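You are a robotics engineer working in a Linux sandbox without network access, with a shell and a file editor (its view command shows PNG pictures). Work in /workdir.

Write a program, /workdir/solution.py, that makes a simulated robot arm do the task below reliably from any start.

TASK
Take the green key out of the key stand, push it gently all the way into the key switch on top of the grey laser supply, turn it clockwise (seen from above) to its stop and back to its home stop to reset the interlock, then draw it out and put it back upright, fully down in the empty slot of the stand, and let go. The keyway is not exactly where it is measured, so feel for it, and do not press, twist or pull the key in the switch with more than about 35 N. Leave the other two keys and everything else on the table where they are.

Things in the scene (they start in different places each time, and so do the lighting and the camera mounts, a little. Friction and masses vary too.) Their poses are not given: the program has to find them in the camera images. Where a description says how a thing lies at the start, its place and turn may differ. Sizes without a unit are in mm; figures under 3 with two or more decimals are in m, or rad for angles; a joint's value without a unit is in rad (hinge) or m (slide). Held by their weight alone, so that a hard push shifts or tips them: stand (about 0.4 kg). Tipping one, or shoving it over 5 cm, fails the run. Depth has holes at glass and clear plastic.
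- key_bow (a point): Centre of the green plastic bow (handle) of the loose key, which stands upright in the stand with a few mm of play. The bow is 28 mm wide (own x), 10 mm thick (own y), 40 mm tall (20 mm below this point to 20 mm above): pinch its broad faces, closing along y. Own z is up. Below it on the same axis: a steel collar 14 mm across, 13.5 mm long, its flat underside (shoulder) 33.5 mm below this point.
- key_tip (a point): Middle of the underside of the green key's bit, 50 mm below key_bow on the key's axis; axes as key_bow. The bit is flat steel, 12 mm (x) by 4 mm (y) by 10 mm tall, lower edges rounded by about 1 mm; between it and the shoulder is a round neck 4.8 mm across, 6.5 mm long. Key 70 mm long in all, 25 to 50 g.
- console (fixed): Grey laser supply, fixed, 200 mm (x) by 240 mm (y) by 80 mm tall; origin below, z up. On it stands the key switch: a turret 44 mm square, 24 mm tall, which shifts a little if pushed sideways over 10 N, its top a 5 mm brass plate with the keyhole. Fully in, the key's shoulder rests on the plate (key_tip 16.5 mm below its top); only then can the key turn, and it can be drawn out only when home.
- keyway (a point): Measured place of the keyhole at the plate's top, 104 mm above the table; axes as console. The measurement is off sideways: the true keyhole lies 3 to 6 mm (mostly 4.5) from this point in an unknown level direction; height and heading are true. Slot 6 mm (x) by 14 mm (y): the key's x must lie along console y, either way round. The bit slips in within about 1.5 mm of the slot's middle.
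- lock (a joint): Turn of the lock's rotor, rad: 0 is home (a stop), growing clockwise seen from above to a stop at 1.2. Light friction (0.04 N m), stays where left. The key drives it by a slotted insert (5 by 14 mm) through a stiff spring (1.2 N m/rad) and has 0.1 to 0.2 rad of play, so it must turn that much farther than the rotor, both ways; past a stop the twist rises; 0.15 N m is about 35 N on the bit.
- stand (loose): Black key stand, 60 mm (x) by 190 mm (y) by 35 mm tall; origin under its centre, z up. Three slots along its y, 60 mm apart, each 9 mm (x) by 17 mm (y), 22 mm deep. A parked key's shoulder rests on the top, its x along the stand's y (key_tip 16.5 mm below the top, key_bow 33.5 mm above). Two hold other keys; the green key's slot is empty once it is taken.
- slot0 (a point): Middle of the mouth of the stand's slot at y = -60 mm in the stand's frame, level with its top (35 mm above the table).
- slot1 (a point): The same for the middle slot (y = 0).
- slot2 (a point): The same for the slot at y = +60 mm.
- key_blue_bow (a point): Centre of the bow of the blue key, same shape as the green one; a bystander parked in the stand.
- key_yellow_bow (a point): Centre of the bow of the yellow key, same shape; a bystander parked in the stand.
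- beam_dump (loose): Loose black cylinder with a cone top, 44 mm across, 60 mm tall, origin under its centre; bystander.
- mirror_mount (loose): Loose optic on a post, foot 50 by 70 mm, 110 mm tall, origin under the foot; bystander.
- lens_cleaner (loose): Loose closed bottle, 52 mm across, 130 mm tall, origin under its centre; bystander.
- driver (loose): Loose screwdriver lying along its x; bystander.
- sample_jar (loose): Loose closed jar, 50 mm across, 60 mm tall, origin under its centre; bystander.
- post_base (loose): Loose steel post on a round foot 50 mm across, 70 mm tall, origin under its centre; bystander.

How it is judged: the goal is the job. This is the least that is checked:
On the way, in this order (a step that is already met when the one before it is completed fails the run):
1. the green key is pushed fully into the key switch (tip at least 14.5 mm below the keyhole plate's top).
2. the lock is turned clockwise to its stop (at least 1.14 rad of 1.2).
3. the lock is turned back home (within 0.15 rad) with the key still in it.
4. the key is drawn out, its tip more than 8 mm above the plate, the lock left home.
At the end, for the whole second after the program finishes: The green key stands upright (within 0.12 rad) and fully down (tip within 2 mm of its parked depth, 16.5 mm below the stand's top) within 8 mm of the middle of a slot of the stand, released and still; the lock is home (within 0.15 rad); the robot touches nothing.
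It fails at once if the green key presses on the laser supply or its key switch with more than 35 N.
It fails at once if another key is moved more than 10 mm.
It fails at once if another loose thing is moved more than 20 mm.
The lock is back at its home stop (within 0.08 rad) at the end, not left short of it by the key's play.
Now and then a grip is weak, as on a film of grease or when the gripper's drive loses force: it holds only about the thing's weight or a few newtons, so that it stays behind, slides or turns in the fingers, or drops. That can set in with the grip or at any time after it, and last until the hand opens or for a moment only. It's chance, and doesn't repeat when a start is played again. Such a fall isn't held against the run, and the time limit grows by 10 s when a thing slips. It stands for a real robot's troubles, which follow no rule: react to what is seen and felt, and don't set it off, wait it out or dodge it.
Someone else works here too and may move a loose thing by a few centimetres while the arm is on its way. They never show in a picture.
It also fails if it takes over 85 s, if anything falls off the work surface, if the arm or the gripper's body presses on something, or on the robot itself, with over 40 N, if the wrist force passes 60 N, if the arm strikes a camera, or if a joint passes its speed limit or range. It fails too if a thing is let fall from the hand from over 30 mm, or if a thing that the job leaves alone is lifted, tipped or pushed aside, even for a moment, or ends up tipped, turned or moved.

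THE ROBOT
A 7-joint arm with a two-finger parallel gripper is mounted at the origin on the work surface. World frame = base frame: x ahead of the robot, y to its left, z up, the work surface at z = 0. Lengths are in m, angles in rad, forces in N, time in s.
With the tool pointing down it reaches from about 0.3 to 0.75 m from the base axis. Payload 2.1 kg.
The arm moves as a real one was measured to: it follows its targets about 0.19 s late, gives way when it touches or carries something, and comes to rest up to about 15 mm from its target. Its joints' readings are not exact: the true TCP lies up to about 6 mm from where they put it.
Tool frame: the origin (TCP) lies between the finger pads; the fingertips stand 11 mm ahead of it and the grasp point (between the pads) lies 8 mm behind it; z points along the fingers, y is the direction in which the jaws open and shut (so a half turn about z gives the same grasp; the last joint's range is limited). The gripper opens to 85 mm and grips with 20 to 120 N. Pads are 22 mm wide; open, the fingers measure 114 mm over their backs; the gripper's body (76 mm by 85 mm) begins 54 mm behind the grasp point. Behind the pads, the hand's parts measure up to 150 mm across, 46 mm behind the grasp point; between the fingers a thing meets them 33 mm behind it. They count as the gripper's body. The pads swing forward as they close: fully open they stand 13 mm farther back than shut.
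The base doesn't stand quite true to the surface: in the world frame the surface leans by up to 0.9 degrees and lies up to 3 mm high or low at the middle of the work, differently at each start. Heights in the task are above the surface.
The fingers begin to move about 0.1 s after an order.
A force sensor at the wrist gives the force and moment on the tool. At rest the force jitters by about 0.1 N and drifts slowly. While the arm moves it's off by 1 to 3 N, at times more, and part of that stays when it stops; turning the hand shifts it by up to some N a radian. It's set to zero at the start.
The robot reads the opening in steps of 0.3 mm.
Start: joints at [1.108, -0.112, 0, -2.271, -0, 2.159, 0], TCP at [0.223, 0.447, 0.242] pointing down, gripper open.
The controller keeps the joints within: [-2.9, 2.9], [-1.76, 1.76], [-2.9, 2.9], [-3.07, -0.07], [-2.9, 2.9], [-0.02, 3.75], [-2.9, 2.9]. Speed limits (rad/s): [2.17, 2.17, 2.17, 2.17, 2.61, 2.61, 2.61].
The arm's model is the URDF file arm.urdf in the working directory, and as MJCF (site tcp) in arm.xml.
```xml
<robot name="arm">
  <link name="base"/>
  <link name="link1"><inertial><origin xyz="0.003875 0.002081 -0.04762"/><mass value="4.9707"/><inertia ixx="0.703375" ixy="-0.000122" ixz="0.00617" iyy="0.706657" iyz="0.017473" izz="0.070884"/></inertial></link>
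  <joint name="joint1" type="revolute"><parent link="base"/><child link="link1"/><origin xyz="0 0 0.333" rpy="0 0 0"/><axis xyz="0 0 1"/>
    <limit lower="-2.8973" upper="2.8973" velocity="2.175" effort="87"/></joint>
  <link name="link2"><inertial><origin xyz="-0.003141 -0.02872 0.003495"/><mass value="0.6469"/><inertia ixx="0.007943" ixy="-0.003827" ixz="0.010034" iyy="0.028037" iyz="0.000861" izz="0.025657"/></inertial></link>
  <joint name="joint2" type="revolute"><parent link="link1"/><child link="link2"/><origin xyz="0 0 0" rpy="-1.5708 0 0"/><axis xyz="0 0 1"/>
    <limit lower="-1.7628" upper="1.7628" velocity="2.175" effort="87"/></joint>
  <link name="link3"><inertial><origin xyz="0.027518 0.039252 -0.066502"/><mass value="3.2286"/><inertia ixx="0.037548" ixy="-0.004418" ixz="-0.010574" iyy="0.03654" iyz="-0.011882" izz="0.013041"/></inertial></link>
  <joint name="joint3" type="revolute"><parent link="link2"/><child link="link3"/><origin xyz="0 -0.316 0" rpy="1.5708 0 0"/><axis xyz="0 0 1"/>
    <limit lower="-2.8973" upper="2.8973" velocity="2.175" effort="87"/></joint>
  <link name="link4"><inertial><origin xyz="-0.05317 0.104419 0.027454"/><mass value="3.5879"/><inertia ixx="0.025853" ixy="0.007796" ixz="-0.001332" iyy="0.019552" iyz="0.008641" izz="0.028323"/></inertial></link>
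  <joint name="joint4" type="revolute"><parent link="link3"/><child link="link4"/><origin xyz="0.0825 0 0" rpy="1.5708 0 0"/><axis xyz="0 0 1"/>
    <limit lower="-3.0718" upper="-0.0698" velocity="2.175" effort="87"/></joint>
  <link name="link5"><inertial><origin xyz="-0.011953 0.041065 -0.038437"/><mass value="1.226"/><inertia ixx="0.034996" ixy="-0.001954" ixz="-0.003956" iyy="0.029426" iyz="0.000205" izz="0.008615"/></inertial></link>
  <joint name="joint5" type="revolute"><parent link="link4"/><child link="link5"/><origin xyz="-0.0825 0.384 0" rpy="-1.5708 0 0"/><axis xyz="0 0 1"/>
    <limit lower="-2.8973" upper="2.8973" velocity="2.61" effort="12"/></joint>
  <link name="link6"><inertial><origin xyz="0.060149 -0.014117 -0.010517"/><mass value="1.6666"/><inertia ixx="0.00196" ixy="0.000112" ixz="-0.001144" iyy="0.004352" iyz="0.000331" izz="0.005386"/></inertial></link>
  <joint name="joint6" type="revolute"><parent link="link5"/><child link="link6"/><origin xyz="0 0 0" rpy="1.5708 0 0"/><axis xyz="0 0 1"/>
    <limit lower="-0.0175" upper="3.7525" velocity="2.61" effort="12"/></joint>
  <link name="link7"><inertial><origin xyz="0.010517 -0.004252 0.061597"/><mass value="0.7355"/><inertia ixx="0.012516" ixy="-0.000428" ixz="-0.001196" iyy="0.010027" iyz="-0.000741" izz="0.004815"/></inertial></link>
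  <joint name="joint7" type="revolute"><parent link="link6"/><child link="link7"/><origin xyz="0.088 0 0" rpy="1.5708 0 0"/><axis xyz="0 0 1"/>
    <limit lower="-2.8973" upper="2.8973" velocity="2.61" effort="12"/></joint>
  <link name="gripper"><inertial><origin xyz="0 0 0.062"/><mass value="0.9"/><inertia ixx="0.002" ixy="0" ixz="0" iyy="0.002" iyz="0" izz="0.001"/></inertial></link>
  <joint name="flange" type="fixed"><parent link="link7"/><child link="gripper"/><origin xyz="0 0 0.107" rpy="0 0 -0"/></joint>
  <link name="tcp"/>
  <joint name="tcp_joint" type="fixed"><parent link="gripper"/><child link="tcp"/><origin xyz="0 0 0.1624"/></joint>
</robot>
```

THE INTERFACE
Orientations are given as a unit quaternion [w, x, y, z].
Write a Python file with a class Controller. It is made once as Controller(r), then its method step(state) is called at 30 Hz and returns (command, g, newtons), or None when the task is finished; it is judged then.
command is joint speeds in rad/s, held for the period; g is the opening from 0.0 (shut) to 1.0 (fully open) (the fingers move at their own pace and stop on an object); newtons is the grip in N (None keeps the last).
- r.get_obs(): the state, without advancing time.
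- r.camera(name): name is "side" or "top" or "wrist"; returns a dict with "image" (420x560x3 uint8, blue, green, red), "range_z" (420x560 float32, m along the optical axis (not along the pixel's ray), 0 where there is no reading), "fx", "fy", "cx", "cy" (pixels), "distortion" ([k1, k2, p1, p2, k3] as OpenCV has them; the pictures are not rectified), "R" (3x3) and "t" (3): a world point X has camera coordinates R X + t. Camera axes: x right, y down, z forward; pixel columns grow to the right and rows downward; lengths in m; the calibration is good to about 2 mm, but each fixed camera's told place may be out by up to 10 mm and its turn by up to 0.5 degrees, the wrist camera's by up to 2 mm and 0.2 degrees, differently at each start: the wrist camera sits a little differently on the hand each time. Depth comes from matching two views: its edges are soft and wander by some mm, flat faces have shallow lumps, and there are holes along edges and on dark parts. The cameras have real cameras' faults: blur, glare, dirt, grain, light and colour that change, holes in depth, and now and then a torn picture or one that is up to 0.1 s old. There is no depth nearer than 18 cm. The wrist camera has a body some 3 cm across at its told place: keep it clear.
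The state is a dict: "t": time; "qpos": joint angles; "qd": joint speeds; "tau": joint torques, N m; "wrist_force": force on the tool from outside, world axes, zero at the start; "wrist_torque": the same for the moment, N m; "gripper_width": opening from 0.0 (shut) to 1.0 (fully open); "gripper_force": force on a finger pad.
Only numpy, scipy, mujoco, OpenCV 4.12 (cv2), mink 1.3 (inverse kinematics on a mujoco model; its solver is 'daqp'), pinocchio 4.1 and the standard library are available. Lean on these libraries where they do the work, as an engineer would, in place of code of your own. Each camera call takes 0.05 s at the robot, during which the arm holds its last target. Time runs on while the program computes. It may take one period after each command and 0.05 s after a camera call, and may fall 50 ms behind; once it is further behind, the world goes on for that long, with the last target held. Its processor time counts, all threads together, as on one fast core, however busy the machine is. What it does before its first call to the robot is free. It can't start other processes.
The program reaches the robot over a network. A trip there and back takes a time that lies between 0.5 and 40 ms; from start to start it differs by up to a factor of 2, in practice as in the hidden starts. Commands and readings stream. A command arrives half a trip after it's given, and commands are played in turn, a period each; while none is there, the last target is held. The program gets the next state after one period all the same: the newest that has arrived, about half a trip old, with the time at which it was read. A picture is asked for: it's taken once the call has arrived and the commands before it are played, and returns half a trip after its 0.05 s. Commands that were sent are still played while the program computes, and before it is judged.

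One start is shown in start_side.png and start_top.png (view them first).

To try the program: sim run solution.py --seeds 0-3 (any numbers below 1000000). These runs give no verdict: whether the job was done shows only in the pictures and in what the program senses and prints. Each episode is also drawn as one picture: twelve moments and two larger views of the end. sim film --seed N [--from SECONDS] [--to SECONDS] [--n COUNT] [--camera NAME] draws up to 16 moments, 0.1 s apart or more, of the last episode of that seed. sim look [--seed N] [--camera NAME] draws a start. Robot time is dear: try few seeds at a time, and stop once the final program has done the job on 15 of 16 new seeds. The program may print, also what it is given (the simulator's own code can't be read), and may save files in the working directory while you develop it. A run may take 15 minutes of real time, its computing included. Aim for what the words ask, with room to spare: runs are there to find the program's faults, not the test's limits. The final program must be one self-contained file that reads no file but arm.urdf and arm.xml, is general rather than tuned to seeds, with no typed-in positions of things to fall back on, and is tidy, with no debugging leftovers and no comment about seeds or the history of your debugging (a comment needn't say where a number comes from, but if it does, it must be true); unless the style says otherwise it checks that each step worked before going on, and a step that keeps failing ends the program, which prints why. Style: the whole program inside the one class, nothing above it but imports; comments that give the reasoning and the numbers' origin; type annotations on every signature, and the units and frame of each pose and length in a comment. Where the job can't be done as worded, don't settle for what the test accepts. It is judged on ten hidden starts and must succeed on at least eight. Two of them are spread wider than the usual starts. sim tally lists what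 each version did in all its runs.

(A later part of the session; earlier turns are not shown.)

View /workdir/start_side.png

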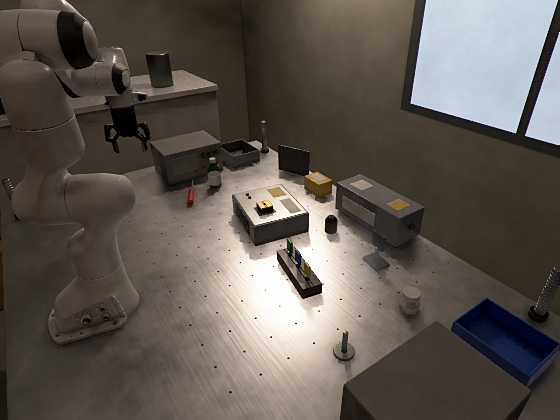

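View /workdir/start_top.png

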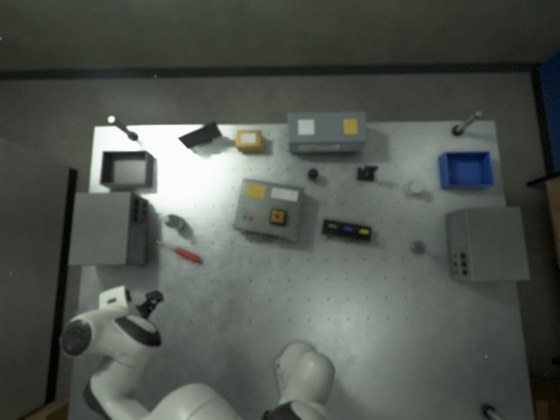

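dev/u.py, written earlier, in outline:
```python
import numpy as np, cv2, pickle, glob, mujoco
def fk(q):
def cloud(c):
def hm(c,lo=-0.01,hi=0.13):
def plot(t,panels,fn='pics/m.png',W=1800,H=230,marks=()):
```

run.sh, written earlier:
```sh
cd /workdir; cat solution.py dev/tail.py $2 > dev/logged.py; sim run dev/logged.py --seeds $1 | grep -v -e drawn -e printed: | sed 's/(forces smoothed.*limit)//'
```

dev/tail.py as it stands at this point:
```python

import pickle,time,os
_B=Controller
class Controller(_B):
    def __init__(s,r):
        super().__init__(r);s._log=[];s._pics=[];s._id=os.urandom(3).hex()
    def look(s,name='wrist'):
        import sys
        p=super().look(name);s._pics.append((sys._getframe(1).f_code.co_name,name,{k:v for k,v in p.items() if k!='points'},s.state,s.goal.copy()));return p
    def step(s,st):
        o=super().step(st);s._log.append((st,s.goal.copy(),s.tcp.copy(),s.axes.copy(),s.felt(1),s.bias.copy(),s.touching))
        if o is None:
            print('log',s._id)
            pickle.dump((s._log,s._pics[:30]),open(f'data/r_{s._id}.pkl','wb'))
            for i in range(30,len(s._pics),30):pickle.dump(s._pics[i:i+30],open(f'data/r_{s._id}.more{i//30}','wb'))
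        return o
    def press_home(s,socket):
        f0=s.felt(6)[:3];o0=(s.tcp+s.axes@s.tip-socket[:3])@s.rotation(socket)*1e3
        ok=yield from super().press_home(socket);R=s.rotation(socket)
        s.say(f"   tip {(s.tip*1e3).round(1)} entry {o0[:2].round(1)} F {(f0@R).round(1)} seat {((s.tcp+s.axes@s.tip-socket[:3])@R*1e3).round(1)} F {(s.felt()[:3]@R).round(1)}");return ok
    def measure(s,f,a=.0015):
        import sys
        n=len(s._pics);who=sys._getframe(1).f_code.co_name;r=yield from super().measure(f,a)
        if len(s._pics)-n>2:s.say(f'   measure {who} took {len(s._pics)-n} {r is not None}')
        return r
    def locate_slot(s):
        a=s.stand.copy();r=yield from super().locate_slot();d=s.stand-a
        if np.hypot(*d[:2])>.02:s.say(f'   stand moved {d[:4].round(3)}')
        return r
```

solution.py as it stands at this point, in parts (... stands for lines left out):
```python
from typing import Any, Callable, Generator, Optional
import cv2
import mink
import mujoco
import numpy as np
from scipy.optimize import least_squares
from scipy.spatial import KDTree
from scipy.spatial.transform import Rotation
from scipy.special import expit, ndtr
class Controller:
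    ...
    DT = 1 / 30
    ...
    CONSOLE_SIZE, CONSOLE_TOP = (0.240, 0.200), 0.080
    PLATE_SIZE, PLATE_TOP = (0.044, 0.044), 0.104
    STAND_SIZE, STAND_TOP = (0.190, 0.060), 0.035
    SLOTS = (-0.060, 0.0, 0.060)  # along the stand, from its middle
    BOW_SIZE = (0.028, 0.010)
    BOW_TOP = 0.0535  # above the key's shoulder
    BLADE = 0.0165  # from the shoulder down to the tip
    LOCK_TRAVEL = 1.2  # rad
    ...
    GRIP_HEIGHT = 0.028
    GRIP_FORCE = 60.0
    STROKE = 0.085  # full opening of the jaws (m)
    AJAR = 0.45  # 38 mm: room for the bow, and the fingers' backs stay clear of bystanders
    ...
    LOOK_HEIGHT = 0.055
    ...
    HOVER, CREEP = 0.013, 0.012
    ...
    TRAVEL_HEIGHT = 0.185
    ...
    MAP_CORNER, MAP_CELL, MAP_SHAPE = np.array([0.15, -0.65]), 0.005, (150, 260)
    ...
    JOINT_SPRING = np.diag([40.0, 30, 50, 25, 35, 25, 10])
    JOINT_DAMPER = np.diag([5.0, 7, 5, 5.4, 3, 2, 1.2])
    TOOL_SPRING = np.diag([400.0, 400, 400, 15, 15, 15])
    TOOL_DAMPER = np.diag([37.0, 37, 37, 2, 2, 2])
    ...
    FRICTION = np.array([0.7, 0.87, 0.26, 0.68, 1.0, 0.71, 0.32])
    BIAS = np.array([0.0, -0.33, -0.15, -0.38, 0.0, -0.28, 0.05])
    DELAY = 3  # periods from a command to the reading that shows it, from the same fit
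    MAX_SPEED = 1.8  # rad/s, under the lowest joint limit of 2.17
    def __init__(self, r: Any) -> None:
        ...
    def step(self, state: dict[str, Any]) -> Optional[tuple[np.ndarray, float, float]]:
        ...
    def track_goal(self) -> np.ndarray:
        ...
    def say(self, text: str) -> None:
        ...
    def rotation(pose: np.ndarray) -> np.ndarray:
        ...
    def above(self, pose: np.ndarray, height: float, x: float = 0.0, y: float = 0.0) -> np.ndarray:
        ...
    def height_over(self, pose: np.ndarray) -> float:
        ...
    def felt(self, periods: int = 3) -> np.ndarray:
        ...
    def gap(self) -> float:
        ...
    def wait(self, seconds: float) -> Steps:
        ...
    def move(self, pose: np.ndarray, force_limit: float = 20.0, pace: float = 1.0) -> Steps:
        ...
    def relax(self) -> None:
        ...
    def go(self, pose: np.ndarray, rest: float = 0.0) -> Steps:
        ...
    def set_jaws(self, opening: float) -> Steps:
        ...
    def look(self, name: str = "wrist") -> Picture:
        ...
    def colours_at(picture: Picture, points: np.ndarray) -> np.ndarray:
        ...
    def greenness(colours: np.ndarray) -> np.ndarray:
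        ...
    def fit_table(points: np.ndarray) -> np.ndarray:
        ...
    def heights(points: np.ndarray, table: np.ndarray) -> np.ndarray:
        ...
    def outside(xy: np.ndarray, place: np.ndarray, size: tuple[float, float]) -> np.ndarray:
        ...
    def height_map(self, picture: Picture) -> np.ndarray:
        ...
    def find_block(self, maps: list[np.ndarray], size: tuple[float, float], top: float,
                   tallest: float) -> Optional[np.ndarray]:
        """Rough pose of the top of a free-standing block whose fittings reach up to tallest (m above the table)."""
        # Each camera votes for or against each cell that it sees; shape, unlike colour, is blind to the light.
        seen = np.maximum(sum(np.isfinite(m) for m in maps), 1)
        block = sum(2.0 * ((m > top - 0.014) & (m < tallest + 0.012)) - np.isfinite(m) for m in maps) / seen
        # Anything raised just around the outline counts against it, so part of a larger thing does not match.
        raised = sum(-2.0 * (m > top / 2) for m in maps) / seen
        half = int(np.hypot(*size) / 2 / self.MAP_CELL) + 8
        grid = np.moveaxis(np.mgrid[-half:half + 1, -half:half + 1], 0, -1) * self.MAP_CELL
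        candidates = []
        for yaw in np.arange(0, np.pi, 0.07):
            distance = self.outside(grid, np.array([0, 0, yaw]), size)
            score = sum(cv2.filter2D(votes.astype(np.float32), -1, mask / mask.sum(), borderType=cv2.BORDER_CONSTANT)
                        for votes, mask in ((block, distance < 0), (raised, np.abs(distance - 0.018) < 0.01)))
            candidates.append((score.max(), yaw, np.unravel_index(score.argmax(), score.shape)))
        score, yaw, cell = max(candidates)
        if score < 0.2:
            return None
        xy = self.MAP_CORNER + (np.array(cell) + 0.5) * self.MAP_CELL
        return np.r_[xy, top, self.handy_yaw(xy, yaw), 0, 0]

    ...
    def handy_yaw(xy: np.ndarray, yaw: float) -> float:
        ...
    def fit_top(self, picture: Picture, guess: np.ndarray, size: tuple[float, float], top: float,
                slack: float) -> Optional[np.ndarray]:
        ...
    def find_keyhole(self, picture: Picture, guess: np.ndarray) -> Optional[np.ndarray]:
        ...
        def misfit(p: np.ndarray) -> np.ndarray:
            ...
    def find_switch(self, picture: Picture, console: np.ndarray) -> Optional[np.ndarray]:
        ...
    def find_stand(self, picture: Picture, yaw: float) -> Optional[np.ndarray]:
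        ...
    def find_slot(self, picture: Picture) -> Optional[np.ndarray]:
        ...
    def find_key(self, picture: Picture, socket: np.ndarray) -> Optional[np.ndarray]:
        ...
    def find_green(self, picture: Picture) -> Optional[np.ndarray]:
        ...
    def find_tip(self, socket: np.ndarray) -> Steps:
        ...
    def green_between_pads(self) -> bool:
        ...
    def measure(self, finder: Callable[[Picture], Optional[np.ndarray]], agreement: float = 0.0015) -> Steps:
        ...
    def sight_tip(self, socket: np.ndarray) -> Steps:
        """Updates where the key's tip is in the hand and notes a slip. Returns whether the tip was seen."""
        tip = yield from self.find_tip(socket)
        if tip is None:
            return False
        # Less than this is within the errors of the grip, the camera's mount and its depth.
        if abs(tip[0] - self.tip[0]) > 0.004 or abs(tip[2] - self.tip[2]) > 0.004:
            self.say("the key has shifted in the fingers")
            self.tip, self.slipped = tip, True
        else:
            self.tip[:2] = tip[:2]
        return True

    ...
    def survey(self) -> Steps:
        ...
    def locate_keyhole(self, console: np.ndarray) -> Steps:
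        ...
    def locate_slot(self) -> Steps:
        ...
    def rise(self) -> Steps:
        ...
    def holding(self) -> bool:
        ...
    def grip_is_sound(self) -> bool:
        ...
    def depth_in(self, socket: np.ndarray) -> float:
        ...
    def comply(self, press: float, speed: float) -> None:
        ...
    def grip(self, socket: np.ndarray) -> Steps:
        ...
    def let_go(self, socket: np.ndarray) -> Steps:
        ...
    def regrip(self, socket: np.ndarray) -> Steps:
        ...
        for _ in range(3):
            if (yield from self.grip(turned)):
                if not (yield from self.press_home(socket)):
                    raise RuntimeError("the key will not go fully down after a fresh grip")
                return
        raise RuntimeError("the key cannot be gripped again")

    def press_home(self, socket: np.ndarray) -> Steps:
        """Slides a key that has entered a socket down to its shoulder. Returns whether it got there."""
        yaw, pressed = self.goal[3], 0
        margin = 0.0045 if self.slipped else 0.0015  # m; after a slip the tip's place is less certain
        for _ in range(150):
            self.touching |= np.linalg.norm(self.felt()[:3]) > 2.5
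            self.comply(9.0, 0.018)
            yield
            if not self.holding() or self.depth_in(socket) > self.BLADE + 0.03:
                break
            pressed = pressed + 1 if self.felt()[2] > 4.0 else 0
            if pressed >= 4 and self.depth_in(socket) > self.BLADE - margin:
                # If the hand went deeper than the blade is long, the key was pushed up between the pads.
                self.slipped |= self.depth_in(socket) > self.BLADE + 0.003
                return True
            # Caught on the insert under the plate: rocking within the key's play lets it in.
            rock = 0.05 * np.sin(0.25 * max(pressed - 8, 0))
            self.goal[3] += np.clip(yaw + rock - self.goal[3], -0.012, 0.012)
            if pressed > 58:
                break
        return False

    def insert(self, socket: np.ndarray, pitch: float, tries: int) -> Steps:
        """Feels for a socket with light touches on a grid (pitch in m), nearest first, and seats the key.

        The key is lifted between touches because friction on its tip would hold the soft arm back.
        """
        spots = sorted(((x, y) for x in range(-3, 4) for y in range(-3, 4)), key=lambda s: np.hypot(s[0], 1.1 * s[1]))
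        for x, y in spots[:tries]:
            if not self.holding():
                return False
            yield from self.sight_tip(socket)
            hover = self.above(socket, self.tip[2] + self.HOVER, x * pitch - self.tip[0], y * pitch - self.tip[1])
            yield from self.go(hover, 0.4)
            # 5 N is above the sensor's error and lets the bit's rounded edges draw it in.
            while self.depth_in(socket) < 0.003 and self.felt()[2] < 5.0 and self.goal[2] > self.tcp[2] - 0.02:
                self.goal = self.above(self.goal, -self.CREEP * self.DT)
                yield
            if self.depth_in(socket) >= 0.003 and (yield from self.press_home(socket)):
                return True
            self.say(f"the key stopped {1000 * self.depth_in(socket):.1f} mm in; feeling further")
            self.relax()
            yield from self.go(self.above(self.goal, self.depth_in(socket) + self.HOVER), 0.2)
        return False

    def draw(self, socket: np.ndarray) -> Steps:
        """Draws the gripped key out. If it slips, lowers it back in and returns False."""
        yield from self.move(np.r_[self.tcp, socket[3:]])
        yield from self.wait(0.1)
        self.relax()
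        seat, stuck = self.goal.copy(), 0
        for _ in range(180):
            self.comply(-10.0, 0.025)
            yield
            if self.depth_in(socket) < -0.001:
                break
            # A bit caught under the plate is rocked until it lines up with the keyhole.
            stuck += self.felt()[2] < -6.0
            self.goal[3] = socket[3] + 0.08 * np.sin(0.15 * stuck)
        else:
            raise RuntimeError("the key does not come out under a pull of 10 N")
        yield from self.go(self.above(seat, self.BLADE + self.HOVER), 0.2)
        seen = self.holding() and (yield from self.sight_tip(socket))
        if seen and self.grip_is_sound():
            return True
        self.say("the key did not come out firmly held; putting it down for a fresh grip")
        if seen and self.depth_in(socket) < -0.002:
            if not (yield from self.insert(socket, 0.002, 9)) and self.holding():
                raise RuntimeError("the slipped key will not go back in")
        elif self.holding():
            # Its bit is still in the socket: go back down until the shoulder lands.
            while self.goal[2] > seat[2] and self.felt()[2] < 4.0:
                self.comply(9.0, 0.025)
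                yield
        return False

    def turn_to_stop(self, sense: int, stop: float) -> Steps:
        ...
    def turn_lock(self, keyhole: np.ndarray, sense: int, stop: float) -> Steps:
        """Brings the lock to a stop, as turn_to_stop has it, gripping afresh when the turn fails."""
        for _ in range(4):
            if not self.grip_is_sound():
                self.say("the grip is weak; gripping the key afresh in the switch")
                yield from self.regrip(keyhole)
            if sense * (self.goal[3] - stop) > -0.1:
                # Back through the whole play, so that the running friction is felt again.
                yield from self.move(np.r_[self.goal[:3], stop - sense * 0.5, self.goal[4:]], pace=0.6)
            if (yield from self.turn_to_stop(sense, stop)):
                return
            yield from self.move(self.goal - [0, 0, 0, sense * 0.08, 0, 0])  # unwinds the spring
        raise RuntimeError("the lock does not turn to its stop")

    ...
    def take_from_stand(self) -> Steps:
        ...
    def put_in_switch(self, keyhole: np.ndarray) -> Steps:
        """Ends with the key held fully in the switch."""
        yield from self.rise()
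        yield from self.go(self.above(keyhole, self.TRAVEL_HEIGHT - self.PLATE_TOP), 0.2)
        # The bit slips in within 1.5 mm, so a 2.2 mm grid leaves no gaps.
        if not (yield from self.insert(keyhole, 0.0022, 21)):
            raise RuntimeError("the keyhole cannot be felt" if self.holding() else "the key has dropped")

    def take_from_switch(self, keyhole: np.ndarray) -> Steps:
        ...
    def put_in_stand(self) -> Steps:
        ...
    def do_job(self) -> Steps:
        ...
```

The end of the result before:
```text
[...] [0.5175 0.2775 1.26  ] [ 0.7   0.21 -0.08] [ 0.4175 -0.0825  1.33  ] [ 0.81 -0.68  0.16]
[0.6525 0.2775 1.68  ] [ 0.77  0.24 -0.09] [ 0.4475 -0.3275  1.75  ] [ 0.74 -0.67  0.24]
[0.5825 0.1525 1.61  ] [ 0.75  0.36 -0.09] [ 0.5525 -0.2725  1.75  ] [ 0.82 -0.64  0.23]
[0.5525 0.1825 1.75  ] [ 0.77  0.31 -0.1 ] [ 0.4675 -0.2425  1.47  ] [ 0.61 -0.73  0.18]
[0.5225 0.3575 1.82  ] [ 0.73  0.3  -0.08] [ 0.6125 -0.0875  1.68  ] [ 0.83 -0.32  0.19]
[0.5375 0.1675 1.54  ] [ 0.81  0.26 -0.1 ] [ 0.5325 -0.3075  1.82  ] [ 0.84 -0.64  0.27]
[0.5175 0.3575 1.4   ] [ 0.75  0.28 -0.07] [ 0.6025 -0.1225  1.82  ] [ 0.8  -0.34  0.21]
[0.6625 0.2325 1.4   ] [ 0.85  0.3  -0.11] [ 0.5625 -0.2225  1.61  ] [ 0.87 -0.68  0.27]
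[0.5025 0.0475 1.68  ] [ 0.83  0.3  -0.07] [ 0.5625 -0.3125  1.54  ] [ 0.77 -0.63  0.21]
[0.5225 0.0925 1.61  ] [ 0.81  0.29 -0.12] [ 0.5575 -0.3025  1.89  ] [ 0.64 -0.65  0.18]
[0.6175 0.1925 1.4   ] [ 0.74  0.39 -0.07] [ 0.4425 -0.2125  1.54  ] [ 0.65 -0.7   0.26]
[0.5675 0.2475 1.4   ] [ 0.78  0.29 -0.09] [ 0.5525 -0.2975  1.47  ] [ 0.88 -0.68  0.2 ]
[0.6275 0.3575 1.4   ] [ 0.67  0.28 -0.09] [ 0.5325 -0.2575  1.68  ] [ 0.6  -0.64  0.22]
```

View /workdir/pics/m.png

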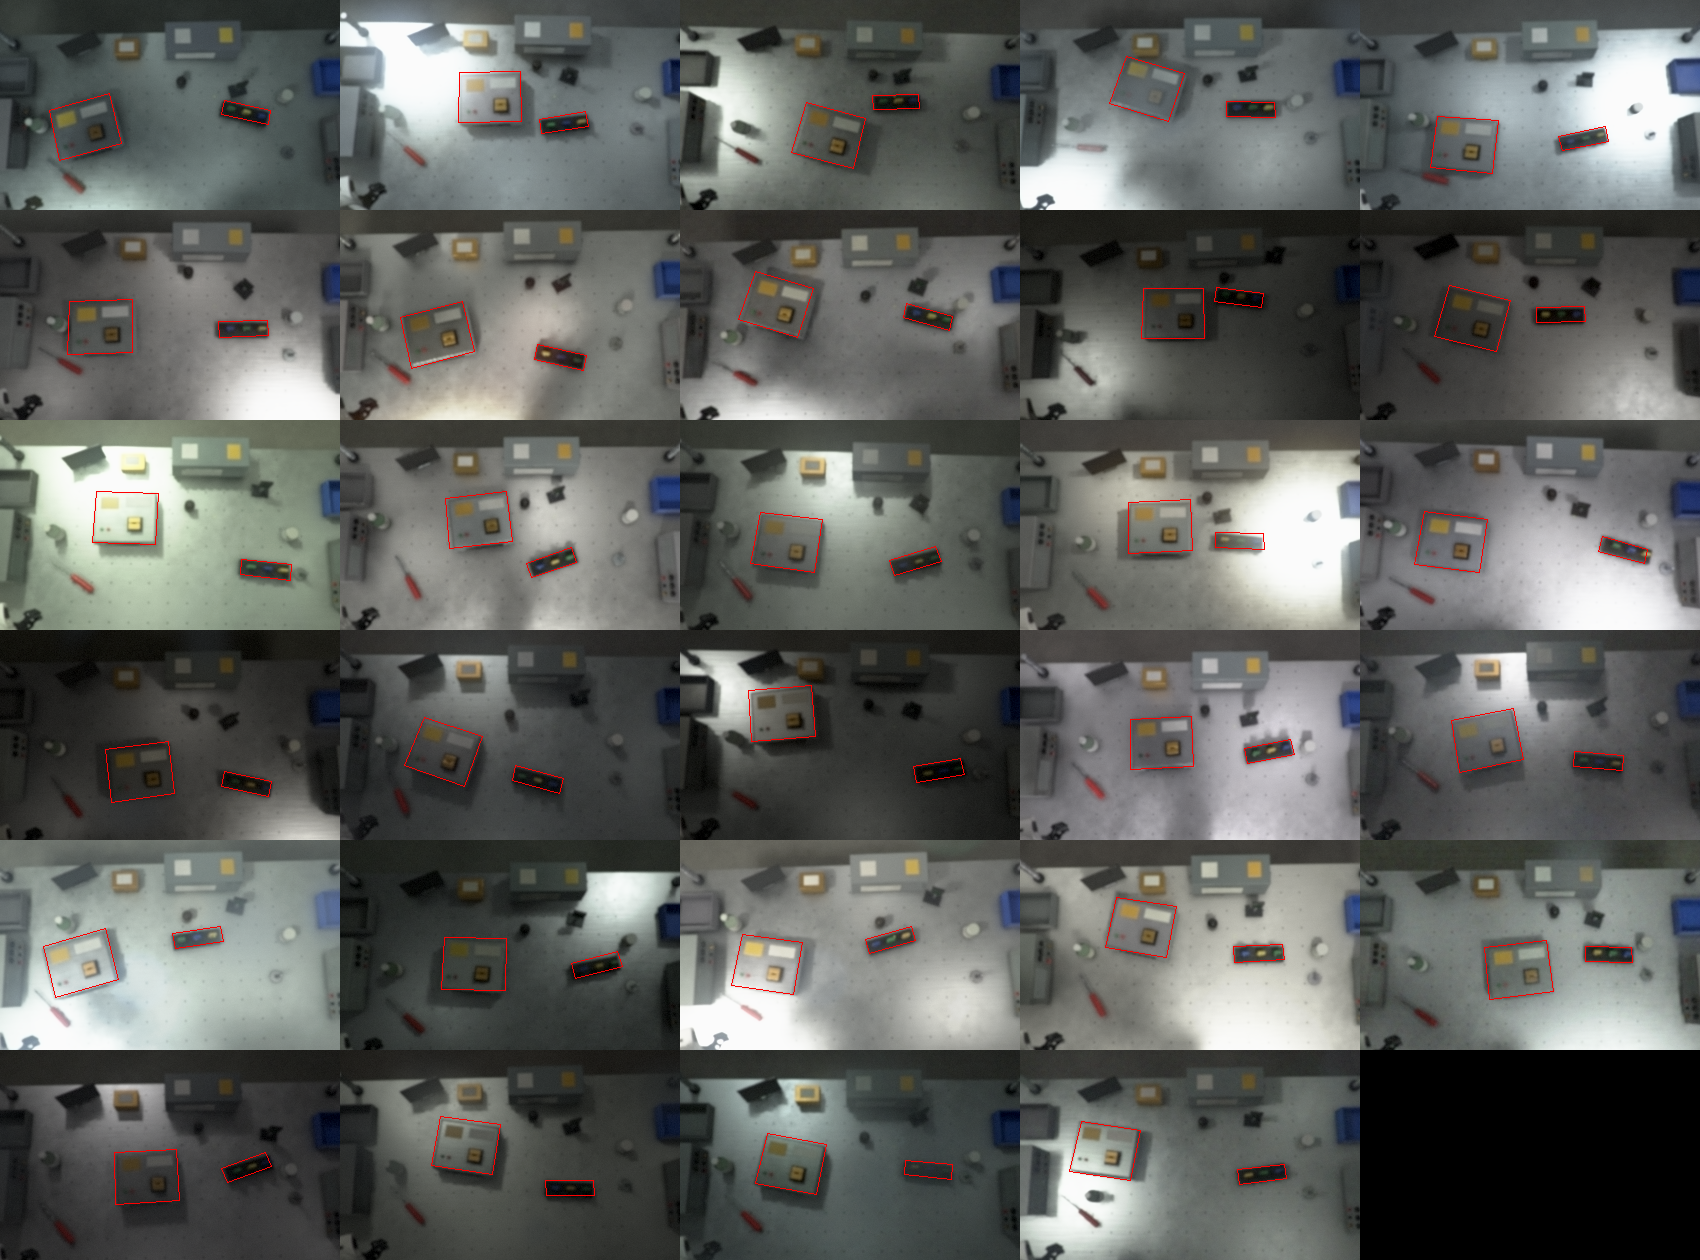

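```bash
cd /workdir; python - <<'E'
s=open('solution.py').read()
def rep(a,b):
    global s
    assert s.count(a)==1,a
    s=s.replace(a,b)
rep("score < 0.2:","score < 0.3:  # a true match scores 0.55 to 0.9")
rep('''        seen = self.holding() and (yield from self.sight_tip(socket))
        if seen and self.grip_is_sound():
            return True
''','''        seen = self.holding() and (yield from self.sight_tip(socket))
        if not seen and self.grip_is_sound():
            # A hole in the depth, or the key has stayed behind: 12 mm higher the jaws would shut on nothing.
            yield from self.go(self.above(self.goal, 0.012), 0.4)
            seen = self.holding() and (yield from self.sight_tip(socket))
        if self.grip_is_sound():
            return True
''')
open('solution.py','w').write(s)
E
rm data/r_*; bash dev/run.sh 13,17,104,106,109,111,113,116
```

```text
seed 13: ran (41.62 s, 0.96 s of it while the program computed)
  peaks : {'wrist_N': 6.25, 'joint_speed': 0.52}
     13.5 s: key taken from the stand
     20.2 s:    tip [ 1.3 -0.9 45.3] entry [ 0.1 -0.1] F [-0.3  0.3  0. ] seat [ 0.9  0.8 16.9] F [-0.9 -0.8 -5.1]
     20.2 s: key 16.9 mm deep in the switch
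     23.9 s: far stop felt with the key at 1.42 rad
     28.1 s: home stop felt with the key at -0.23 rad
     38.5 s:    tip [ 1.2 -0.9 45.3] entry [-0.   1.3] F [-0.   0.1 -0.1] seat [-0.4  1.4 17.2] F [ 0.2 -0.6 -4.7]
     40.3 s: done: the key stands in its slot again
    log a0d15e
seed 17: ran (39.88 s, 0.98 s of it while the program computed)
  peaks : {'wrist_N': 6.87, 'joint_speed': 0.47}
     13.2 s: key taken from the stand
     19.4 s:    tip [ 0.9  0.1 44.9] entry [0.1 0. ] F [-0.2  0.2  0.2] seat [ 0.1  0.5 16.7] F [-0.2 -1.7 -4.9]
     19.4 s: key 16.7 mm deep in the switch
     23.0 s: far stop felt with the key at 1.41 rad
     27.0 s: home stop felt with the key at -0.21 rad
     36.7 s:    tip [ 1.5  0.9 44.9] entry [-0.6  0.8] F [ 0.1 -0.3 -0.1] seat [-0.6  1.4 17.1] F [ 0.4 -1.3 -4.5]
     38.6 s: done: the key stands in its slot again
    log 760a1e
seed 104: ran (49.41 s, 1.0 s of it while the program computed)
  peaks : {'wrist_N': 5.97, 'joint_speed': 0.41}
     12.8 s: the key did not come out firmly held; putting it down for a fresh grip
     16.4 s:    tip [ 0.6  0.7 44.5] entry [ 0.4 -1.6] F [-0.2 -0.2 -0.1] seat [ 0.   0.5 21.6] F [-0.1 -1.4 -5.2]
     22.8 s: key taken from the stand
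     28.8 s:    tip [ 0.5  0.8 44.8] entry [0. 0.] F [ 0.2 -0.3 -0.4] seat [ 0.3  0.5 17. ] F [-0.5 -1.6 -5.3]
     28.8 s: key 17.0 mm deep in the switch
     32.5 s: far stop felt with the key at 1.41 rad
     36.5 s: home stop felt with the key at -0.21 rad
     46.2 s:    tip [ 0.6  0.9 44.8] entry [0.6 0.5] F [ 0.2  0.2 -0. ] seat [ 0.4  0.4 17.2] F [ 0.3 -0.9 -4.4]
     48.0 s: done: the key stands in its slot again
    log 3d9379
seed 106: ran (38.55 s, 1.0 s of it while the program computed)
  peaks : {'wrist_N': 7.03, 'joint_speed': 0.55}
     12.6 s: key taken from the stand
     18.4 s:    tip [ 0.7  0.1 45.6] entry [ 0.2 -0. ] F [ 0.3  0.2 -0.2] seat [ 0.1  0.8 16.9] F [ 0.1 -1.4 -5.1]
     18.4 s: key 16.9 mm deep in the switch
     22.2 s: far stop felt with the key at 1.42 rad
     26.1 s: home stop felt with the key at -0.20 rad
     35.3 s:    tip [ 0.7  0.1 45.6] entry [ 0.  -0.3] F [ 0.  -0.2 -0.1] seat [ 0.   0.7 17.3] F [-0.3 -0.7 -4.6]
     37.2 s: done: the key stands in its slot again
    log d8f726
seed 109: ran (95.87 s, 0.71 s of it while the program computed)
  peaks : {'wrist_N': 11.03, 'joint_speed': 0.49}
     13.0 s: key taken from the stand
     21.3 s:    tip [ 0.1 -1.6 45.3] entry [ 0.1 -0.1] F [-0.1 -0.2  0. ] seat [ 1.9  0.3 13.6] F [-0.6 -0.4 -6.8]
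     21.3 s: the key stopped 13.6 mm in; feeling further
     26.7 s:    tip [-0.2 -1.7 45.3] entry [-0.8  0.6] F [ 1.3  0.  -0.4] seat [-0.1  0.2 13.7] F [ 0.2 -0.8 -6.9]
     26.7 s: the key stopped 13.7 mm in; feeling further
     33.3 s:    tip [ 0.  -1.7 45.3] entry [ 1.8 -0.7] F [-1.6  0.7 -0.6] seat [ 1.8  0.2 13.5] F [-0.6 -0.5 -7.7]
     33.3 s: the key stopped 13.5 mm in; feeling further
     38.8 s:    tip [ 0.1 -1.7 45.3] entry [ 1.2 -0.9] F [ 0.   1.2 -0.4] seat [ 1.9  0.1 13.5] F [-1.9 -0.4 -9. ]
     38.8 s: the key stopped 13.5 mm in; feeling further
     45.2 s:    tip [-0.2 -1.7 45.3] entry [0.1 1.3] F [-0.1 -0.7 -0. ] seat [ 1.4  0.2 13.6] F [-0.3 -0.5 -6.4]
     45.2 s: the key stopped 13.6 mm in; feeling further
     50.6 s:    tip [ 0.1 -1.7 45.3] entry [-0.3 -0.9] F [ 0.5  0.6 -1.4] seat [ 0.5  0.2 13.6] F [ 0.4 -0.4 -7.4]
     50.6 s: the key stopped 13.6 mm in; feeling further
     53.5 s: the key stopped -2.4 mm in; feeling further
     56.1 s: the key stopped -2.7 mm in; feeling further
     61.4 s:    tip [-0.1 -1.7 45.3] entry [1.6 0.8] F [-1.2  0.2 -0.1] seat [ 1.8  0.4 13.6] F [-1.  -1.3 -8.4]
     61.4 s: the key stopped 13.6 mm in; feeling further
     64.2 s: the key stopped -2.5 mm in; feeling further
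     66.9 s: the key stopped -2.9 mm in; feeling further
     69.6 s: the key stopped -2.9 mm in; feeling further
     72.3 s: the key stopped -2.9 mm in; feeling further
     75.1 s: the key stopped -2.6 mm in; feeling further
     77.7 s: the key stopped -2.6 mm in; feeling further
     80.4 s: the key stopped -2.9 mm in; feeling further
     83.1 s: the key stopped -2.9 mm in; feeling further
     85.9 s: the key stopped -2.9 mm in; feeling further
     88.6 s: the key stopped -2.9 mm in; feeling further
     91.3 s: the key stopped -3.0 mm in; feeling further
     94.0 s: the key stopped -2.9 mm in; feeling further
     94.5 s: giving up: the keyhole cannot be felt
    log 9a6b20
seed 111: ran (48.84 s, 0.92 s of it while the program computed)
  peaks : {'wrist_N': 7.96, 'joint_speed': 0.62}
     12.7 s: the key has shifted in the fingers
     12.7 s: the key did not come out firmly held; putting it down for a fresh grip
     16.0 s:    tip [ 1.4 -0.4 49.5] entry [0.4 0.3] F [ 0.1  0.1 -0.1] seat [-0.1  1.6 16.8] F [ 0.3 -1.2 -4.8]
     22.3 s: key taken from the stand
     28.3 s:    tip [ 0.7 -0.1 44.5] entry [ 0.2 -0.1] F [0.3 0.1 0. ] seat [ 0.1  0.9 16.9] F [-0.  -2.1 -6. ]
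     28.3 s: key 16.9 mm deep in the switch
     32.0 s: far stop felt with the key at 1.42 rad
     36.2 s: home stop felt with the key at -0.22 rad
     45.7 s:    tip [ 1.  -0.1 44.5] entry [0.3 0.9] F [0.1 0.4 0. ] seat [ 0.2  1.5 17.2] F [ 0.3 -1.1 -5.4]
     47.5 s: done: the key stands in its slot again
    log 69bea4
seed 113: ran (39.69 s, 1.01 s of it while the program computed)
  peaks : {'wrist_N': 7.16, 'joint_speed': 0.56}
     12.9 s: key taken from the stand
     18.9 s:    tip [ 0.5 -0.1 44.7] entry [ 0.1 -0.1] F [-0.1 -0.2  0.1] seat [ 0.1  0.8 16.9] F [-0.1 -1.5 -5.3]
     18.9 s: key 16.9 mm deep in the switch
     22.6 s: far stop felt with the key at 1.40 rad
     26.8 s: home stop felt with the key at -0.24 rad
     36.4 s:    tip [ 0.6 -0.6 44.7] entry [-0.2  1.1] F [-0.  -0.  -0.1] seat [-0.2  0.8 16.9] F [ 0.4 -1.  -4.7]
     38.3 s: done: the key stands in its slot again
    log ae93f0
seed 116: ran (39.31 s, 0.94 s of it while the program computed)
  peaks : {'wrist_N': 7.18, 'joint_speed': 0.59}
      2.6 s:    measure locate_keyhole took 3 True
     12.8 s: key taken from the stand
     18.9 s:    tip [ 0.5  1.5 44.6] entry [ 0.2 -0.1] F [ 0.1 -0.1  0. ] seat [ 0.3  0.7 16.9] F [-0.5 -1.5 -5.1]
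     18.9 s: key 16.9 mm deep in the switch
     22.4 s: far stop felt with the key at 1.39 rad
     26.5 s: home stop felt with the key at -0.22 rad
     36.1 s:    tip [ 0.7  1.  44.6] entry [0.3 0.6] F [ 0.2  0.  -0.1] seat [ 0.1  0.3 17.1] F [ 0.4 -1.4 -4.3]
     38.0 s: done: the key stands in its slot again
    log 72427c
8 run
```

```bash
cd /workdir; cat > dev/b4.py <<'E'
from u import *
import sys
from scipy.spatial import cKDTree
Rc=np.array([[0.0004,0.9518,0.3067],[-1,.0001,.0008],[.0007,-.3067,.9518]])
for i in sys.argv[1:]:
    log,pics=load(i);G=[];t0=-9
    w=[(round(l[0]['t'],2),round(float(l[0]['gripper_force']),2)) for l in log if l[0]['gripper_width']<.15 and l[0]['gripper_force']<30];print(i,len(w),w[::max(1,len(w)//14)])
    for fn,n,c,s,g in pics:
        if fn=='find_tip' and s['t']<40:
            R=c['R'].T@Rc.T;p=c['eye']-R@[-.0783,.0135,-.1321]
            X=(cloud(c)[c['range_z']>0]-p)@R*1e3;z=g[2];fl=53 if (z<.115 or .16<z<.178) else 77
            X=X[(abs(X[:,1])<8)&(abs(X[:,0])<25)&(X[:,2]<fl)]
            if s['t']-t0>.5:G.append([s['t']])
            G[-1].append(X);t0=s['t']
    for t,*g in G:
        X=np.vstack(g)
        if len(X)<5:print('  ',round(t,1),'none');continue
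        n=cKDTree(X).query_ball_point(X,2,return_length=True);Y=X[n>=max(4,.3*n.max())]
        print('  ',round(t,1),len(g),len(Y),(np.median(Y,0)+[5.3,0,9]).round(1))
E
python dev/b4.py 9a6b20 3d9379 69bea4 a0d15e 760a1e d8f726 ae93f0 72427c
```

```text
9a6b20 5 [(11.11, 0.49), (13.04, 25.16), (13.07, 7.49), (13.11, 3.65), (13.14, 3.01)]
   12.9 2 53 [ 1.4 -1.6 46.4]
   16.1 2 44 [ 0.1 -1.7 48.6]
   21.9 2 55 [-0.2 -1.7 49.2]
   27.4 2 41 [-0.  -1.8 48.3]
   33.9 2 50 [ 0.1 -1.7 48.5]
   39.4 2 45 [-0.2 -1.8 48.2]
3d9379 155 [(10.91, 0.4), (11.54, 6.22), (11.91, 6.22), (12.28, 6.24), (12.64, 6.24), (13.27, 6.24), (13.63, 6.23), (14.0, 6.23), (14.37, 6.23), (14.73, 6.23), (15.1, 6.23), (15.47, 6.23), (15.83, 6.23), (16.2, 6.24), (20.83, 0.34)]
   12.7 5 88 [ 0.6  0.7 44.9]
   22.6 2 35 [ 0.7  0.9 45. ]
   25.3 2 41 [ 0.5  0.7 45. ]
   38.4 2 46 [ 0.6  0.7 45.6]
69bea4 7 [(10.78, 0.53), (12.18, 13.91), (12.22, 4.81), (12.25, 3.5), (12.28, 3.03), (16.12, 0.0), (20.32, 0.5)]
   12.5 4 74 [ 1.5 -0.3 49.5]
   22.1 2 43 [ 1.  -0.5 44.5]
   24.8 2 38 [ 0.7 -0.1 44.3]
   38.0 2 41 [ 0.8 -0.6 44. ]
a0d15e 2 [(11.6, 0.25), (38.58, 0.0)]
   13.3 2 43 [ 1.3 -0.9 45.2]
   16.6 2 44 [ 1.3 -0.9 46.5]
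   29.9 2 40 [ 1.1 -1.2 44.9]
   34.5 2 36 [ 1.2 -0.9 44.6]
760a1e 2 [(11.27, 0.59), (36.85, 0.0)]
   13.0 2 37 [ 0.9  0.  45.3]
   15.8 2 43 [ 0.9  0.  45.3]
   28.9 2 39 [ 1.   0.1 45.3]
   32.8 3 30 [ 1.5  0.9 44.3]
d8f726 2 [(10.69, 0.36), (35.46, 0.0)]
   12.5 2 41 [ 0.6 -0.  46.1]
   14.8 2 48 [ 0.7  0.1 46.6]
   27.9 2 54 [ 0.6  0.  46.9]
   31.4 2 37 [ 0.7  0.1 46.7]
ae93f0 1 [(10.95, 0.4)]
   12.7 2 46 [ 0.3 -0.6 44.8]
   15.4 2 43 [ 0.5 -0.2 44.5]
   28.7 2 52 [ 0.4 -0.6 45. ]
   32.6 2 40 [ 0.6 -0.6 44.1]
72427c 1 [(10.85, 0.4)]
   12.6 2 38 [ 0.6  1.  43.8]
   15.4 2 37 [ 0.5  1.4 43.9]
   28.4 2 40 [ 0.6  0.9 43.7]
   32.3 2 35 [ 0.7  0.9 44.1]
```

```bash
cd /workdir; python - <<'E'
s=open('solution.py').read()
def rep(a,b):
    global s
    assert s.count(a)==1,a
    s=s.replace(a,b)
rep("abs(tip[2] - self.tip[2]) > 0.004:","abs(tip[2] - self.tip[2]) > 0.0025:")
a=s.index("    def press_home");b=s.index("    def insert")
s=s[:a]+'''    def press_home(self, socket: np.ndarray) -> Steps:
        """Slides a key that has entered a socket down to its shoulder. Returns whether it got there.

        If it lands a few mm from the expected depth, it has probably slid between the pads. That is
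        noted as a slip, so that its true depth is looked at before it is turned.
        """
        yaw, pressed = self.goal[3], 0
        for _ in range(150):
            self.touching |= bool(np.linalg.norm(self.felt()[:3]) > 2.5)
            self.comply(9.0, 0.018)
            yield
            short = self.BLADE - self.depth_in(socket)
            if not self.holding() or self.height_over(socket) < self.GRIP_HEIGHT - 0.01:
                return False  # the fingertips are about to land
            pressed = pressed + 1 if self.felt()[2] > 4.0 else 0
            if (pressed >= 4 and short < 0.0015) or (pressed > 33 and short < 0.006):
                self.slipped |= not -0.003 < short < 0.0015
                return True
            if pressed > 58:
                break
            # Caught on the insert under the plate: a rock or two (25 periods each) within the play lets it in.
            rock = 0.05 * np.sin(0.25 * max(pressed - 8, 0))
            self.goal[3] += np.clip(yaw + rock - self.goal[3], -0.013, 0.013)
        return False

'''+s[b:]
rep('''            if (yield from self.turn_to_stop(sense, stop)):
                return
            yield from self.move(self.goal - [0, 0, 0, sense * 0.08, 0, 0])  # unwinds the spring
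''','''            start = self.goal[3]
            if (yield from self.turn_to_stop(sense, stop)):
                return
            unwind = np.clip(start - self.goal[3], -0.08, 0.08)  # rad, the most the spring is wound
            yield from self.move(self.goal + [0, 0, 0, unwind, 0, 0])
''')
rep("self.insert(keyhole, 0.0022, 21)","self.insert(keyhole, 0.0022, 15)")
open('solution.py','w').write(s)
s=open('dev/tail.py').read()
s=s.replace('        s.say(f"   tip','        if not ok or s.slipped:s.say(f"   tip')
s=s.replace("print('log',s._id)","print('log',s._id,'weak',[round(b[0]['t'],1) for a,b in zip(s._log,s._log[1:]) if a[0]['gripper_force']>=30>b[0]['gripper_force'] and b[7]==0])").replace("s.touching))","s.touching,s.opening))")
open('dev/tail.py','w').write(s)
E
rm data/r_*; bash dev/run.sh 20-31
```

```text
seed 20: ran (71.22 s, 0.84 s of it while the program computed)
  peaks : {'wrist_N': 6.23, 'joint_speed': 0.48}
     13.5 s: key taken from the stand
     19.9 s: the key stopped 16.9 mm in; feeling further
     24.0 s: the key stopped 16.9 mm in; feeling further
     28.1 s: the key stopped 16.9 mm in; feeling further
     32.0 s: the key stopped 16.9 mm in; feeling further
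     35.9 s: the key stopped 16.9 mm in; feeling further
     39.9 s: the key stopped 16.9 mm in; feeling further
     43.7 s: the key stopped 16.9 mm in; feeling further
     47.0 s: the key stopped 0.9 mm in; feeling further
     50.7 s: the key stopped 16.8 mm in; feeling further
     54.0 s: the key stopped 0.8 mm in; feeling further
     57.1 s: the key stopped 0.6 mm in; feeling further
     60.2 s: the key stopped 0.5 mm in; feeling further
     63.3 s: the key stopped 0.5 mm in; feeling further
     66.4 s: the key stopped 0.7 mm in; feeling further
     69.3 s: the key stopped 0.6 mm in; feeling further
     69.8 s: giving up: the keyhole cannot be felt
    log c3ccdb weak []
seed 21: ran (66.89 s, 0.75 s of it while the program computed)
  peaks : {'wrist_N': 5.58, 'joint_speed': 0.51}
     13.2 s: key taken from the stand
     19.6 s: the key stopped 16.6 mm in; feeling further
     23.6 s: the key stopped 16.7 mm in; feeling further
     26.8 s: the key stopped 0.6 mm in; feeling further
     30.8 s: the key stopped 16.7 mm in; feeling further
     33.9 s: the key stopped 0.4 mm in; feeling further
     37.8 s: the key stopped 16.7 mm in; feeling further
     40.9 s: the key stopped 0.4 mm in; feeling further
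     44.0 s: the key stopped 0.6 mm in; feeling further
     46.9 s: the key stopped 0.3 mm in; feeling further
     50.0 s: the key stopped 0.6 mm in; feeling further
     53.0 s: the key stopped 0.4 mm in; feeling further
     56.0 s: the key stopped 0.3 mm in; feeling further
     59.0 s: the key stopped 0.3 mm in; feeling further
     62.0 s: the key stopped 0.6 mm in; feeling further
     65.0 s: the key stopped 0.3 mm in; feeling further
     65.5 s: giving up: the keyhole cannot be felt
    log 86c7f6 weak []
seed 22: ran (25.97 s, 0.67 s of it while the program computed)
  peaks : {'wrist_N': 6.74, 'joint_speed': 0.53}
     13.2 s: key taken from the stand
     19.6 s:    tip [ 1.3 -0.2 45.2] entry [ 0. -0.] F [ 0.1 -0.4  0.3] seat [ 0.1  0.2 20. ] F [ 0.1 -1.9 -6.4]
     19.6 s: key 20.0 mm deep in the switch
     19.6 s: the grip is weak; gripping the key afresh in the switch
     24.7 s: giving up: the key will not go fully down after a fresh grip
    log 76d95c weak [14.8]
seed 23: ran (49.22 s, 0.78 s of it while the program computed)
  peaks : {'wrist_N': 9.35, 'joint_speed': 0.42}
     13.2 s: the key did not come out firmly held; putting it down for a fresh grip
     17.0 s:    tip [ 0.2 -0.1 44.9] entry [ 0.3 -1. ] F [ 0.2 -0.3 -0.5] seat [ 0.6  0.9 22.6] F [ 0.2 -1.6 -5.9]
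     23.3 s: key taken from the stand
     29.5 s: the key stopped 16.9 mm in; feeling further
     33.6 s: the key stopped 16.9 mm in; feeling further
     34.5 s: the key has shifted in the fingers
     38.8 s:    tip [ 0.4 -0.2 47.5] entry [ 2.5 -0.2] F [-0.   0.2 -0.1] seat [4.2 2.2 4. ] F [-0.4 -0.9 -9.1]
     38.8 s: the key stopped 4.0 mm in; feeling further
     43.0 s:    tip [ 0.2  0.1 47.5] entry [ 0.1 -2.7] F [ 0.1 -0.2 -0.3] seat [ 1.1  0.  20. ] F [-1.2 -0.3 -5.2]
     43.0 s: key 20.0 mm deep in the switch
     43.0 s: the grip is weak; gripping the key afresh in the switch
     47.8 s: giving up: the key will not go fully down after a fresh grip
    log cc9b17 weak [11.6]
seed 24: ran (66.37 s, 0.73 s of it while the program computed)
  peaks : {'wrist_N': 6.99, 'joint_speed': 0.59}
     12.7 s: key taken from the stand
     18.5 s: the key stopped 17.1 mm in; feeling further
     21.7 s: the key stopped 1.2 mm in; feeling further
     25.6 s: the key stopped 17.1 mm in; feeling further
     29.5 s: the key stopped 17.1 mm in; feeling further
     33.2 s: the key stopped 17.0 mm in; feeling further
     36.5 s: the key stopped 1.1 mm in; feeling further
     39.3 s: the key stopped 1.0 mm in; feeling further
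     43.1 s: the key stopped 17.1 mm in; feeling further
     46.2 s: the key stopped 1.1 mm in; feeling further
     49.2 s: the key stopped 0.9 mm in; feeling further
     52.3 s: the key stopped 0.8 mm in; feeling further
     55.4 s: the key stopped 0.7 mm in; feeling further
     58.3 s: the key stopped 0.7 mm in; feeling further
     61.4 s: the key stopped 0.9 mm in; feeling further
     64.4 s: the key stopped 0.8 mm in; feeling further
     64.9 s: giving up: the keyhole cannot be felt
    log 4572ea weak []
seed 25: ran (81.71 s, 0.65 s of it while the program computed)
  peaks : {'wrist_N': 6.54, 'joint_speed': 0.5}
     13.3 s: the key did not come out firmly held; putting it down for a fresh grip
     16.9 s:    tip [ 1.2  1.  45. ] entry [ 0.3 -0.1] F [-0.5  0.6 -0.3] seat [ 0.2  1.1 21.7] F [ 0.3 -0.7 -4.3]
     23.3 s: key taken from the stand
     29.7 s: the key stopped 17.0 mm in; feeling further
     33.8 s: the key stopped 17.1 mm in; feeling further
     37.0 s: the key stopped 1.0 mm in; feeling further
     41.0 s: the key stopped 17.1 mm in; feeling further
     45.0 s: the key stopped 17.0 mm in; feeling further
     49.1 s: the key stopped 17.1 mm in; feeling further
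     53.1 s: the key stopped 17.0 mm in; feeling further
     57.3 s: the key stopped 17.0 mm in; feeling further
     61.2 s: the key stopped 17.0 mm in; feeling further
     64.5 s: the key stopped 1.0 mm in; feeling further
     67.6 s: the key stopped 0.8 mm in; feeling further
     70.6 s: the key stopped 0.6 mm in; feeling further
     73.7 s: the key stopped 0.7 mm in; feeling further
     76.8 s: the key stopped 0.9 mm in; feeling further
     79.8 s: the key stopped 0.8 mm in; feeling further
     80.3 s: giving up: the keyhole cannot be felt
    log 79231e weak [12.3]
seed 26: ran (69.98 s, 0.77 s of it while the program computed)
  peaks : {'wrist_N': 6.39, 'joint_speed': 0.56}
     13.6 s: key taken from the stand
     20.2 s: the key stopped 17.0 mm in; feeling further
     23.4 s: the key stopped 1.1 mm in; feeling further
     27.2 s: the key stopped 17.0 mm in; feeling further
     31.1 s: the key stopped 17.0 mm in; feeling further
     34.9 s: the key stopped 17.0 mm in; feeling further
     39.0 s: the key stopped 17.1 mm in; feeling further
     42.0 s: the key stopped 0.9 mm in; feeling further
     45.8 s: the key stopped 17.0 mm in; feeling further
     49.6 s: the key stopped 17.0 mm in; feeling further
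     52.8 s: the key stopped 0.9 mm in; feeling further
     55.8 s: the key stopped 0.8 mm in; feeling further
     58.9 s: the key stopped 0.7 mm in; feeling further
     61.9 s: the key stopped 0.7 mm in; feeling further
     65.0 s: the key stopped 0.8 mm in; feeling further
     68.0 s: the key stopped 0.7 mm in; feeling further
     68.5 s: giving up: the keyhole cannot be felt
    log eab218 weak []
seed 27: ran (66.35 s, 0.79 s of it while the program computed)
  peaks : {'wrist_N': 6.34, 'joint_speed': 0.48}
     13.0 s: key taken from the stand
     19.0 s: the key stopped 17.0 mm in; feeling further
     22.9 s: the key stopped 17.0 mm in; feeling further
     26.7 s: the key stopped 17.0 mm in; feeling further
     30.6 s: the key stopped 17.0 mm in; feeling further
     33.6 s: the key stopped 0.9 mm in; feeling further
     37.4 s: the key stopped 17.0 mm in; feeling further
     40.3 s: the key stopped 0.9 mm in; feeling further
     43.4 s: the key stopped 1.0 mm in; feeling further
     46.2 s: the key stopped 0.8 mm in; feeling further
     49.3 s: the key stopped 0.9 mm in; feeling further
     52.4 s: the key stopped 0.8 mm in; feeling further
     55.4 s: the key stopped 0.6 mm in; feeling further
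     58.4 s: the key stopped 0.6 mm in; feeling further
     61.4 s: the key stopped 0.9 mm in; feeling further
     64.4 s: the key stopped 0.7 mm in; feeling further
     64.9 s: giving up: the keyhole cannot be felt
    log 447558 weak []
seed 28: ran (70.48 s, 0.81 s of it while the program computed)
  peaks : {'wrist_N': 6.41, 'joint_speed': 0.5}
     13.6 s: key taken from the stand
     20.4 s: the key stopped 17.0 mm in; feeling further
     24.3 s: the key stopped 17.0 mm in; feeling further
     28.1 s: the key stopped 16.9 mm in; feeling further
     32.0 s: the key stopped 17.0 mm in; feeling further
     35.8 s: the key stopped 17.0 mm in; feeling further
     39.7 s: the key stopped 17.0 mm in; feeling further
     43.5 s: the key stopped 17.0 mm in; feeling further
     46.8 s: the key stopped 1.0 mm in; feeling further
     50.4 s: the key stopped 16.9 mm in; feeling further
     53.6 s: the key stopped 0.9 mm in; feeling further
     56.6 s: the key stopped 0.7 mm in; feeling further
     59.6 s: the key stopped 0.6 mm in; feeling further
     62.5 s: the key stopped 0.6 mm in; feeling further
     65.6 s: the key stopped 0.9 mm in; feeling further
     68.5 s: the key stopped 0.7 mm in; feeling further
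     69.0 s: giving up: the keyhole cannot be felt
    log a7917a weak []
seed 29: ran (25.77 s, 0.68 s of it while the program computed)
  peaks : {'wrist_N': 7.45, 'joint_speed': 0.47}
     13.2 s: key taken from the stand
     19.6 s:    tip [ 1.1  0.  45.3] entry [ 0.3 -0.1] F [ 0.  -0.2  0.2] seat [ 0.4  0.  22.4] F [-0.2 -2.3 -7.6]
     19.6 s: key 22.4 mm deep in the switch
     19.6 s: the grip is weak; gripping the key afresh in the switch
     24.5 s: giving up: the key will not go fully down after a fresh grip
    log fe41d9 weak [11.6]
seed 30: ran (67.62 s, 0.72 s of it while the program computed)
  peaks : {'wrist_N': 6.9, 'joint_speed': 0.55}
     13.1 s: key taken from the stand
     19.5 s: the key stopped 16.8 mm in; feeling further
     22.6 s: the key stopped 0.6 mm in; feeling further
     26.4 s: the key stopped 16.7 mm in; feeling further
     30.3 s: the key stopped 16.7 mm in; feeling further
     34.1 s: the key stopped 16.7 mm in; feeling further
     37.3 s: the key stopped 0.7 mm in; feeling further
     40.2 s: the key stopped 0.7 mm in; feeling further
     43.9 s: the key stopped 16.7 mm in; feeling further
     47.7 s: the key stopped 16.7 mm in; feeling further
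     50.8 s: the key stopped 0.5 mm in; feeling further
     53.8 s: the key stopped 0.5 mm in; feeling further
     56.8 s: the key stopped 0.4 mm in; feeling further
     59.8 s: the key stopped 0.4 mm in; feeling further
     62.8 s: the key stopped 0.5 mm in; feeling further
     65.7 s: the key stopped 0.5 mm in; feeling further
     66.2 s: giving up: the keyhole cannot be felt
    log d9b663 weak []
seed 31: ran (68.41 s, 0.7 s of it while the program computed)
  peaks : {'wrist_N': 6.43, 'joint_speed': 0.49}
     13.2 s: key taken from the stand
     19.5 s: the key stopped 16.9 mm in; feeling further
     22.8 s: the key stopped 1.1 mm in; feeling further
     25.9 s: the key stopped 0.9 mm in; feeling further
     29.9 s: the key stopped 17.0 mm in; feeling further
     33.7 s: the key stopped 16.9 mm in; feeling further
     37.8 s: the key stopped 17.0 mm in; feeling further
     41.0 s: the key stopped 1.0 mm in; feeling further
     44.1 s: the key stopped 1.0 mm in; feeling further
     48.0 s: the key stopped 16.9 mm in; feeling further
     51.2 s: the key stopped 0.8 mm in; feeling further
     54.3 s: the key stopped 0.7 mm in; feeling further
     57.4 s: the key stopped 0.6 mm in; feeling further
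     60.4 s: the key stopped 0.6 mm in; feeling further
     63.6 s: the key stopped 0.8 mm in; feeling further
     66.5 s: the key stopped 0.7 mm in; feeling further
     67.0 s: giving up: the keyhole cannot be felt
    log d904a1 weak []
12 run
```

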